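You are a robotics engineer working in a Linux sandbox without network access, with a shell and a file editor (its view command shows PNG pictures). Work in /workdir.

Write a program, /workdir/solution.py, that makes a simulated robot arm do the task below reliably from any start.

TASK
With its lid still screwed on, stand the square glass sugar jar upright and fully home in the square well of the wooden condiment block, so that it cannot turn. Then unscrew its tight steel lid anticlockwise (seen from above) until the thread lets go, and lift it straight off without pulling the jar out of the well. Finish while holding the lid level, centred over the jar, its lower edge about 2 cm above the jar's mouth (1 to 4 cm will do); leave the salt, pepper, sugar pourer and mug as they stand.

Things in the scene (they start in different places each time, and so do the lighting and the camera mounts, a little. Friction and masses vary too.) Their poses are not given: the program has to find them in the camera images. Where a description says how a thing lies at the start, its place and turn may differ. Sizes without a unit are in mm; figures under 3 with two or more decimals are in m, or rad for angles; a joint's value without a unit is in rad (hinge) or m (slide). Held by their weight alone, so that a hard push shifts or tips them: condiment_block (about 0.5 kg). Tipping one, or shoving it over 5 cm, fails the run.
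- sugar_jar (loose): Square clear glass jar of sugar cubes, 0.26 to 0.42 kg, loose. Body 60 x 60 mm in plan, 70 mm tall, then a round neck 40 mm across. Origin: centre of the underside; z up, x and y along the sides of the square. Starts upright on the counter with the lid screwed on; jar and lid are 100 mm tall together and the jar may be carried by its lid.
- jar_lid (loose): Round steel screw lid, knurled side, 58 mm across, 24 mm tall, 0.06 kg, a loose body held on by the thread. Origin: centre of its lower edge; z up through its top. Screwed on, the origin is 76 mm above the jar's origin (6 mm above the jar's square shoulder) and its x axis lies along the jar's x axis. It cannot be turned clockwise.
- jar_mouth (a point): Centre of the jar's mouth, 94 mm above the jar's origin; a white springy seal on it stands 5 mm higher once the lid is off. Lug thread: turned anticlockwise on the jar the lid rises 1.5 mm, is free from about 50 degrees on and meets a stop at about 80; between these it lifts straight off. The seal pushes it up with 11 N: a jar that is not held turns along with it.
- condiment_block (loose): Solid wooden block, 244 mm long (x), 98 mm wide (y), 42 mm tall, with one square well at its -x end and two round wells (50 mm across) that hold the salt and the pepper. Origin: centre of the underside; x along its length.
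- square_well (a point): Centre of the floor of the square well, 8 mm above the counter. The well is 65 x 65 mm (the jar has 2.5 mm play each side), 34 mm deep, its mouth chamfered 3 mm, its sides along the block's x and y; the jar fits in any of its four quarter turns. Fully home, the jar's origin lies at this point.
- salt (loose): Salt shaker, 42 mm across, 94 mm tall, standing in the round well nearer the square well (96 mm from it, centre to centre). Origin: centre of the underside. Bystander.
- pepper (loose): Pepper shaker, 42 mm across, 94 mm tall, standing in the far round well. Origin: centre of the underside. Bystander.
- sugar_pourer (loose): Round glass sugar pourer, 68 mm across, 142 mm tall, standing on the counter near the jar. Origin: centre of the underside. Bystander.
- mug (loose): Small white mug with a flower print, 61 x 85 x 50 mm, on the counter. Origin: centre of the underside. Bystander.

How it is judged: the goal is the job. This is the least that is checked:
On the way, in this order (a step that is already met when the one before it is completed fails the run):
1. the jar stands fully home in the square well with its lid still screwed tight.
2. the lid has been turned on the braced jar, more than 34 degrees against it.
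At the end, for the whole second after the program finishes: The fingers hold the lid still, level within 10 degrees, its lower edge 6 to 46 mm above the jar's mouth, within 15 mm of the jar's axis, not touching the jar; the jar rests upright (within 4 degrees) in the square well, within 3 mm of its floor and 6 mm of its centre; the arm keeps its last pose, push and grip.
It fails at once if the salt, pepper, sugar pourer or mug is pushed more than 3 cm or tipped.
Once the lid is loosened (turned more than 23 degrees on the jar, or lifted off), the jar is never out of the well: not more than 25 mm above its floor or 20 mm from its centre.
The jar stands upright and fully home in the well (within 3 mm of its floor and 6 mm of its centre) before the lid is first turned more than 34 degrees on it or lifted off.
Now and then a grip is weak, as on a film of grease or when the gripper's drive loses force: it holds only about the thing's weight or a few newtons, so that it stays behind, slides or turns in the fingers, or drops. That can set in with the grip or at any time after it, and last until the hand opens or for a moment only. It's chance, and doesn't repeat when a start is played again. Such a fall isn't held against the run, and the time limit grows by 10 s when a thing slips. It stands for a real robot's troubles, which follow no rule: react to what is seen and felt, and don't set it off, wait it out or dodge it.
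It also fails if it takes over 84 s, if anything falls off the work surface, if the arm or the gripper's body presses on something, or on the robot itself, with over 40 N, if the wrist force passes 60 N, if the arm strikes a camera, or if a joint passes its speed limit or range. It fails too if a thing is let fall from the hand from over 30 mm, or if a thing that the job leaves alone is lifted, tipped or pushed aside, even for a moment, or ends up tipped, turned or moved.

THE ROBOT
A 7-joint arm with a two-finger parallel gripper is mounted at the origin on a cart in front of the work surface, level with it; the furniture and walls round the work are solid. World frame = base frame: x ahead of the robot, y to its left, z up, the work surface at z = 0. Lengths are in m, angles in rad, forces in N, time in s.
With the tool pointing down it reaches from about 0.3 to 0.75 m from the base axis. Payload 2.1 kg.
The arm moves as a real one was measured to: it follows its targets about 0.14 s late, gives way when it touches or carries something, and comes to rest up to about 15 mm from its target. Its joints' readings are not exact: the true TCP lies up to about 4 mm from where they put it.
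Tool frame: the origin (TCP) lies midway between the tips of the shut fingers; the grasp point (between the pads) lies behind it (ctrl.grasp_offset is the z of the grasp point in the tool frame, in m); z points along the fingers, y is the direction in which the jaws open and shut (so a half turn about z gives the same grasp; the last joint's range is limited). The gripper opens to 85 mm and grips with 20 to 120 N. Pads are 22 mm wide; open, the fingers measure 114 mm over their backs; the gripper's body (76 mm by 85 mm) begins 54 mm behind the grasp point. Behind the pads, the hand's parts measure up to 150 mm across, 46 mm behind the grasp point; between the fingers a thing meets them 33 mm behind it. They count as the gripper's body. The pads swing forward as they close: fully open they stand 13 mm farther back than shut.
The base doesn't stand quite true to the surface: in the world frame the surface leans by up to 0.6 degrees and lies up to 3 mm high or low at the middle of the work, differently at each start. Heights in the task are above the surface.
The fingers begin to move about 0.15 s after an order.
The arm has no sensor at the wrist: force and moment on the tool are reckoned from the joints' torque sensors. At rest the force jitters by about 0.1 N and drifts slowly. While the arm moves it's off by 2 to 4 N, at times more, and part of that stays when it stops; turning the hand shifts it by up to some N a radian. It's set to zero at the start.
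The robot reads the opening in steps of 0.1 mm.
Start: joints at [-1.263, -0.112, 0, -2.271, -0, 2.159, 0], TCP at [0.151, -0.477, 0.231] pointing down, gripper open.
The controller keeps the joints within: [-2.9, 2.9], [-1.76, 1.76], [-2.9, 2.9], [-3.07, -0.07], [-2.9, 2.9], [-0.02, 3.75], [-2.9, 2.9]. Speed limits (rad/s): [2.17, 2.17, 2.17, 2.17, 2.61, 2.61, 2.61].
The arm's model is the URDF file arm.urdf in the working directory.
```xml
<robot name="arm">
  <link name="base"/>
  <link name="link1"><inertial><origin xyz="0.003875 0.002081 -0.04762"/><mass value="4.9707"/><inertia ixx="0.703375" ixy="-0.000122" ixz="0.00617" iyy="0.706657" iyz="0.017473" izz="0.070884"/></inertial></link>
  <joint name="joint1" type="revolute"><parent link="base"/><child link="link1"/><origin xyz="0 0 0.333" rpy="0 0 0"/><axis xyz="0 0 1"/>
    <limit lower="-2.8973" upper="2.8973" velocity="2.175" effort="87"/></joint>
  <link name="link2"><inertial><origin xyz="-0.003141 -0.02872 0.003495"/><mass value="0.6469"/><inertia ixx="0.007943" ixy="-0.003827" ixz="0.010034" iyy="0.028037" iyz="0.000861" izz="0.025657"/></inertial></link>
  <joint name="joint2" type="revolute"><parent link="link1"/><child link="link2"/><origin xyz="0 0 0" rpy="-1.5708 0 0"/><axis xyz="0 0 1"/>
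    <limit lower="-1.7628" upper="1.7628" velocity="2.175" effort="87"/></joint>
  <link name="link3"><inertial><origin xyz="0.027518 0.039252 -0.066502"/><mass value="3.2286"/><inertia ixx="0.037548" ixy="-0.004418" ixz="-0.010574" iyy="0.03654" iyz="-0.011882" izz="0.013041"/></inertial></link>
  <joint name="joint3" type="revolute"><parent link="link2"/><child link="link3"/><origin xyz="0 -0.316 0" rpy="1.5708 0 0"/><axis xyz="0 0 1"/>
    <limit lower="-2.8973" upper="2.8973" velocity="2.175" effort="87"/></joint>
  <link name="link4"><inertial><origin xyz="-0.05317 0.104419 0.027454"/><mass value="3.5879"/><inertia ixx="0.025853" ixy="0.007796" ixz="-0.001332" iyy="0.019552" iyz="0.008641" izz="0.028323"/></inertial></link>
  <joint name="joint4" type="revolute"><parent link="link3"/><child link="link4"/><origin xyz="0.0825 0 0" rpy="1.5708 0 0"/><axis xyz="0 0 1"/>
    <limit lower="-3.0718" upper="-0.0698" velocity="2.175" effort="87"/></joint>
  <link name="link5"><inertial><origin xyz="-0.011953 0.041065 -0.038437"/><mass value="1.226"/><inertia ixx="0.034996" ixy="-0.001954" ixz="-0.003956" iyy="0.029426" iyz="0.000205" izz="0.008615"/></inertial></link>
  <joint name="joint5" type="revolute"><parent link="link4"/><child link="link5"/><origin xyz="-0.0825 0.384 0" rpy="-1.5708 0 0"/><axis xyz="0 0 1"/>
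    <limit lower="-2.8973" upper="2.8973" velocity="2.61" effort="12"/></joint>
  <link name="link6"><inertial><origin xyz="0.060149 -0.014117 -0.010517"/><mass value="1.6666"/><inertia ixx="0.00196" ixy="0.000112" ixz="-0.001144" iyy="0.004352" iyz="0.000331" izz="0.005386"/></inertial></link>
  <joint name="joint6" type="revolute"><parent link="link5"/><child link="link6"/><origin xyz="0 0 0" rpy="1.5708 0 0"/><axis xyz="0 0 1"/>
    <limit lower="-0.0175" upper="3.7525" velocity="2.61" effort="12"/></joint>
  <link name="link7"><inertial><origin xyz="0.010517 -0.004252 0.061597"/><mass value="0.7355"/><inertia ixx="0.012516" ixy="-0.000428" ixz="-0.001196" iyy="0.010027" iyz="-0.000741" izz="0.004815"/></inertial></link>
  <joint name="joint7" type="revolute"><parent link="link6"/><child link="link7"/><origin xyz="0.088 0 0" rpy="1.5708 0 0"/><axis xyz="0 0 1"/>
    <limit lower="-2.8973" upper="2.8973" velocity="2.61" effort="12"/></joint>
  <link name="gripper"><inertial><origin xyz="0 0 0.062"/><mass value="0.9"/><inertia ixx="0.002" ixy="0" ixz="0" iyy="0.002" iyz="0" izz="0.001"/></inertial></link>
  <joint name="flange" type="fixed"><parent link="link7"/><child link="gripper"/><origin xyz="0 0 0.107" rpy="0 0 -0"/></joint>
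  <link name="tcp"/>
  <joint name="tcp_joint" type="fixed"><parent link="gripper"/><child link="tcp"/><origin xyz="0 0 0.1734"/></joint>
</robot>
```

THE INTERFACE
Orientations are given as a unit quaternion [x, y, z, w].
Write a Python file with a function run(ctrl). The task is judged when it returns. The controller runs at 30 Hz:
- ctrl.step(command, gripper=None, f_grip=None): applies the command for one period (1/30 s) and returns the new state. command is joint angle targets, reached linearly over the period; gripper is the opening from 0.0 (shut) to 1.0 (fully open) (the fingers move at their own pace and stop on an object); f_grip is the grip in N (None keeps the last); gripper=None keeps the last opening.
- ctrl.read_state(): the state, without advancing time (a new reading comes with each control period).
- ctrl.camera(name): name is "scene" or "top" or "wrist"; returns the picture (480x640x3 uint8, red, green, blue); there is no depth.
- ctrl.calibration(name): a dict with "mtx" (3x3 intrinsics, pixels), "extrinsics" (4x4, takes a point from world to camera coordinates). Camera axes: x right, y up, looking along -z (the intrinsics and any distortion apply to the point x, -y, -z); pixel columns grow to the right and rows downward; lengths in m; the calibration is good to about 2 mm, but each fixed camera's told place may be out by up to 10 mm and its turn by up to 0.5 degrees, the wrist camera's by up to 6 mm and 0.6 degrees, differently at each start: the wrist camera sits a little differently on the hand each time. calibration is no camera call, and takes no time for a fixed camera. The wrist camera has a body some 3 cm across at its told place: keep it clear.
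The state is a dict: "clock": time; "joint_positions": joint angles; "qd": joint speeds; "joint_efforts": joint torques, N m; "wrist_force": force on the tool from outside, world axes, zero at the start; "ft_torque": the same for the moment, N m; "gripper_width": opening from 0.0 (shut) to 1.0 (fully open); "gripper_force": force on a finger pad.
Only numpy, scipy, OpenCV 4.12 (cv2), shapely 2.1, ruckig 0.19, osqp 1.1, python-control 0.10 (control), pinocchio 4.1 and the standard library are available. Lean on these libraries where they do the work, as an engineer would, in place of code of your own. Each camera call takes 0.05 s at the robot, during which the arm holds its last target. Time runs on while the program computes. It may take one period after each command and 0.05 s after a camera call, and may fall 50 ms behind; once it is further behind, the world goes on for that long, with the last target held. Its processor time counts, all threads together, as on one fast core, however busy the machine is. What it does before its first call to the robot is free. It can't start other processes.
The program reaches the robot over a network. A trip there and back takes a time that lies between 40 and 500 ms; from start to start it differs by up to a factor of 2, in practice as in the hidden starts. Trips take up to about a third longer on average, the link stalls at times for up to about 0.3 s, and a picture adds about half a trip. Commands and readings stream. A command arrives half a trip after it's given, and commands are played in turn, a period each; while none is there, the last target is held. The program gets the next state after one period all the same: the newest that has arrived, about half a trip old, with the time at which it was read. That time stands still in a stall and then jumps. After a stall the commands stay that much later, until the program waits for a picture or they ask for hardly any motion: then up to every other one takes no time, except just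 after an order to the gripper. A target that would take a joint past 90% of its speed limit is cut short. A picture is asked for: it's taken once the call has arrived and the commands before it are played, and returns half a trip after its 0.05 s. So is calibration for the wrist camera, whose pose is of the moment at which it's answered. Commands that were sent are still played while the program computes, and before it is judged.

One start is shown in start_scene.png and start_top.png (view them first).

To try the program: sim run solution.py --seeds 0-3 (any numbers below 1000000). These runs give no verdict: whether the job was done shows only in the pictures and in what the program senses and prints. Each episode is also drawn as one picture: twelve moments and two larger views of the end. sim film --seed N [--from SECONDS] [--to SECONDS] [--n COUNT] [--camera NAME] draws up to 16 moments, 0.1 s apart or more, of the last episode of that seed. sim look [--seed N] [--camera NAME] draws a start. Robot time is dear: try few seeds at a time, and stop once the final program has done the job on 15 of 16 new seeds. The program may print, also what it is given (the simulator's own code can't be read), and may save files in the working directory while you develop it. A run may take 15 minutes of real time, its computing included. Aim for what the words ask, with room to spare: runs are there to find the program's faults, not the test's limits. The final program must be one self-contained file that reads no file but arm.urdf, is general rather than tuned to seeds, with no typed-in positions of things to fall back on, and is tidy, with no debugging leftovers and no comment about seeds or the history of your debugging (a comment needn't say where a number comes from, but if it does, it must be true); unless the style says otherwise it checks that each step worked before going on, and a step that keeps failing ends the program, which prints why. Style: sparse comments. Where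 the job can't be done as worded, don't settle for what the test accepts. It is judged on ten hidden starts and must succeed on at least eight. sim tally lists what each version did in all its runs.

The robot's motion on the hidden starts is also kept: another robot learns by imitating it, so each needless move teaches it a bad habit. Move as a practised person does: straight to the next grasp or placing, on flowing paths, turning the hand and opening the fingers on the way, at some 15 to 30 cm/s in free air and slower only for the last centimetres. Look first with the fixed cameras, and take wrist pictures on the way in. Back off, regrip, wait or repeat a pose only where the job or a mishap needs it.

```bash
cd /workdir; ls -la; sim --help; nproc; python3 -V
```

View /workdir/start_scene.png

View /workdir/start_top.png

```text
total 840
drwxr-xr-x  3 agent agent   4096 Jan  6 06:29 .
drwxr-xr-x 23 root  root    4096 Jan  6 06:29 ..
-rw-r--r--  1 agent agent   3563 Jan  1  1970 arm.urdf
drwxr-xr-x  2 agent agent   4096 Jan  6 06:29 pics
-rw-r--r--  1 agent agent 450437 Jan  1  1970 start_scene.png
-rw-r--r--  1 agent agent 389343 Jan  1  1970 start_top.png
usage: sim [-h] {run,look,film,tally} ...

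positional arguments:
  {run,look,film,tally}

options:
  -h, --help            show this help message and exit
4
Python 3.13.15
```

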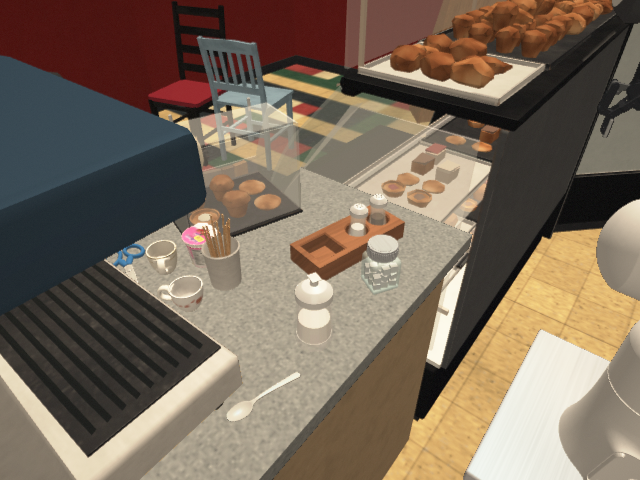

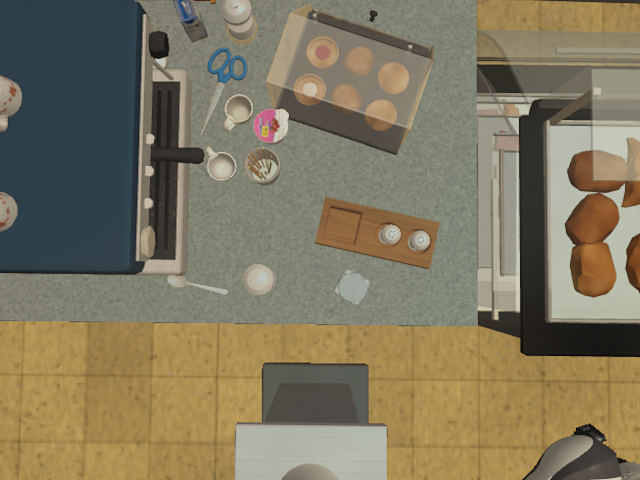

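```bash
cd /workdir; for c in run look film tally; do sim $c --help; done; ls pics; sim look --seed 1; sim look --seed 1 --camera wrist; sim tally
```

```text
usage: sim run [-h] [--seeds SEEDS] [--film] program

positional arguments:
  program

options:
  -h, --help     show this help message and exit
  --seeds SEEDS
  --film
usage: sim look [-h] [--seed SEED] [--camera CAMERA]

options:
  -h, --help       show this help message and exit
  --seed SEED
  --camera CAMERA
usage: sim film [-h] [--seed SEED] [--from START] [--to STOP] [--n N]
                [--camera CAMERA]

options:
  -h, --help       show this help message and exit
  --seed SEED
  --from START
  --to STOP
  --n N
  --camera CAMERA
usage: sim tally [-h] [program]

positional arguments:
  program

options:
  -h, --help  show this help message and exit
picture: /workdir/pics/look_1.png
picture: /workdir/pics/look_2.png
no runs yet
```

View /workdir/pics/look_1.png

View /workdir/pics/look_2.png

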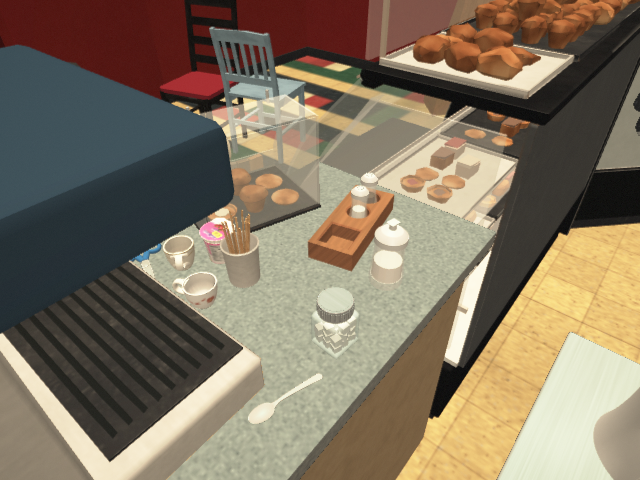

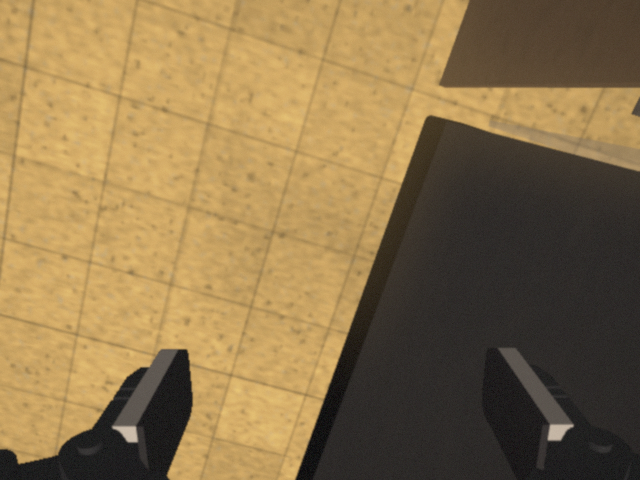

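```bash
cd /workdir; mkdir -p data; cat > probe.py <<'E'
import numpy as np, pickle, time, os
def run(ctrl):
    d={}
    s=ctrl.read_state(); d['s']=s
    print(s, ctrl.grasp_offset, [a for a in dir(ctrl) if not a.startswith('_')])
    for c in ('top','scene','wrist'):
        d[c]=ctrl.camera(c); d[c+'_cal']=ctrl.calibration(c)
        print(c,ctrl.read_state()['clock'])
    n=len([f for f in os.listdir('data') if f.startswith('p')])
    pickle.dump(d,open('data/p%d_%d.pkl'%(n,time.time_ns()%100000),'wb'))
    print('saved',n)
    print({k:v for k,v in d.items() if k.endswith('cal')})
E
sim run probe.py --seeds 0-1; ls data
```

```text
seed 0: ran (3.16 s)
  peaks (forces smoothed over 0.04 s; joint_speed as a share of its limit): {'wrist_N': 0.04, 'joint_speed': 0.0}
  printed:
    {'clock': 0.0, 'joint_positions': array([-1.26300518e+00, -1.12182437e-01,  2.56766369e-05, -2.27099011e+00,
           -1.59653291e-07,  2.15907643e+00,  9.82231900e-06]), 'qd': array([-0.00249351, -0.00097702, -0.00202704,  0.00020988,  0.00139875,
            0.00422325,  0.00010103]), 'joint_efforts': array([-6.48731912e-02, -2.60222047e+01, -1.47893668e-01,  2.25193429e+01,
            5.78666566e-01,  2.48701160e+00, -4.65203767e-03]), 'wrist_force': array([0., 0., 0.]), 'ft_torque': array([-0.00159075, -0.00102896, -0.00239274]), 'gripper_force': 0.0, 'gripper_width': 1.0003747072599531} -0.0187 ['MotionError', 'calibration', 'camera', 'grasp_offset', 'read_state', 'step']
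    top 0.3417
    scene 0.8333
    wrist 1.6833
    saved 1
    {'top_cal': {'mtx': array([[661.31565328,   0.        , 321.19453764],
           [  0.        , 661.31565328, 236.77879803],
           [  0.        ,   0.        ,   1.        ]]), 'extrinsics': array([[-1.65582620e-04, -9.99991040e-01, -4.23005209e-03,
            -1.66395180e-02],
           [ 9.96961158e-01, -4.94599364e-04,  7.78986842e-02,
            -5.75480136e-01],
           [-7.79000784e-02, -4.20429896e-03,  9.96952307e-01,
            -1.35782115e+00],
           [ 0.00000000e+00,  0.00000000e+00,  0.00000000e+00,
             1.00000000e+00]])}, 'scene_cal': {'mtx': array([[443.9632163 ,   0.        , 326.64109172],
           [  0.        , 443.9632163 , 237.34586607],
           [  0.        ,   0.        ,   1.        ]]), 'extrinsics': array([[-0.81024196, -0.58561236, -0.02379357,  0.40553387],
           [ 0.3504484 , -0.51661456,  0.781214  , -0.27844416],
           [-0.46978068,  0.62463394,  0.6238097 , -0.60341455],
           [ 0.        ,  0.        ,  0.        ,  1.        ]])}, 'wrist_cal': {'mtx': array([[501.97982908,   0.        , 322.47542205],
           [  0.        , 501.97982908, 247.41368023],
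           [  0.        ,   0.        ,   1.        ]]), 'extrinsics': array([[ 9.52964064e-01,  3.03081871e-01, -9.34206862e-04,
             7.75558030e-03],
           [-2.89157789e-01,  9.08251104e-01, -3.02436282e-01,
             5.16087600e-01],
           [-9.08144598e-02,  2.88481042e-01,  9.53169147e-01,
            -2.28691392e-01],
           [ 0.00000000e+00,  0.00000000e+00,  0.00000000e+00,
             1.00000000e+00]])}}
seed 1: ran (3.31 s)
  peaks (forces smoothed over 0.04 s; joint_speed as a share of its limit): {'wrist_N': 0.05, 'joint_speed': 0.0}
  printed:
    {'clock': 0.0, 'joint_positions': array([-1.26299894e+00, -1.12177267e-01,  1.29329493e-06, -2.27099605e+00,
            1.72195550e-06,  2.15909495e+00, -2.82500355e-06]), 'qd': array([-0.00213683,  0.00022213,  0.00249896,  0.0020505 ,  0.00122086,
            0.0015467 ,  0.00109825]), 'joint_efforts': array([ 1.96561794e-01, -2.60839668e+01,  1.45748055e-01,  2.25180876e+01,
            6.00821186e-01,  2.48909325e+00, -6.09666322e-03]), 'wrist_force': array([0., 0., 0.]), 'ft_torque': array([ 0.00236118, -0.00540228,  0.00159832]), 'gripper_force': 0.0, 'gripper_width': 1.0003747072599531} -0.0187 ['MotionError', 'calibration', 'camera', 'grasp_offset', 'read_state', 'step']
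    top 0.3667
    scene 0.9417
    wrist 1.8417
    saved 0
    {'top_cal': {'mtx': array([[661.31565328,   0.        , 321.19453764],
           [  0.        , 661.31565328, 236.77879803],
           [  0.        ,   0.        ,   1.        ]]), 'extrinsics': array([[-0.01911999, -0.99981067,  0.00361345, -0.01921942],
           [ 0.99877678, -0.01893514,  0.04567711, -0.53732506],
           [-0.04560004,  0.00448238,  0.99894972, -1.36544553],
           [ 0.        ,  0.        ,  0.        ,  1.        ]])}, 'scene_cal': {'mtx': array([[443.9632163 ,   0.        , 326.64109172],
           [  0.        , 443.9632163 , 237.34586607],
           [  0.        ,   0.        ,   1.        ]]), 'extrinsics': array([[-7.74514628e-01, -6.32555479e-01,  8.10158393e-04,
             4.39993921e-01],
           [ 3.95607054e-01, -4.83389671e-01,  7.80915798e-01,
            -2.95090590e-01],
           [-4.93580945e-01,  6.05151214e-01,  6.24635781e-01,
            -5.91762705e-01],
           [ 0.00000000e+00,  0.00000000e+00,  0.00000000e+00,
             1.00000000e+00]])}, 'wrist_cal': {'mtx': array([[501.97982908,   0.        , 322.47542205],
           [  0.        , 501.97982908, 247.41368023],
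           [  0.        ,   0.        ,   1.        ]]), 'extrinsics': array([[ 9.52968719e-01,  3.03067239e-01, -9.32473102e-04,
             7.75514505e-03],
           [-2.89143108e-01,  9.08254954e-01, -3.02438755e-01,
             5.16087488e-01],
           [-9.08123552e-02,  2.88484291e-01,  9.53168364e-01,
            -2.28686229e-01],
           [ 0.00000000e+00,  0.00000000e+00,  0.00000000e+00,
             1.00000000e+00]])}}
2 run
p0_68618.pkl
p1_92559.pkl
```

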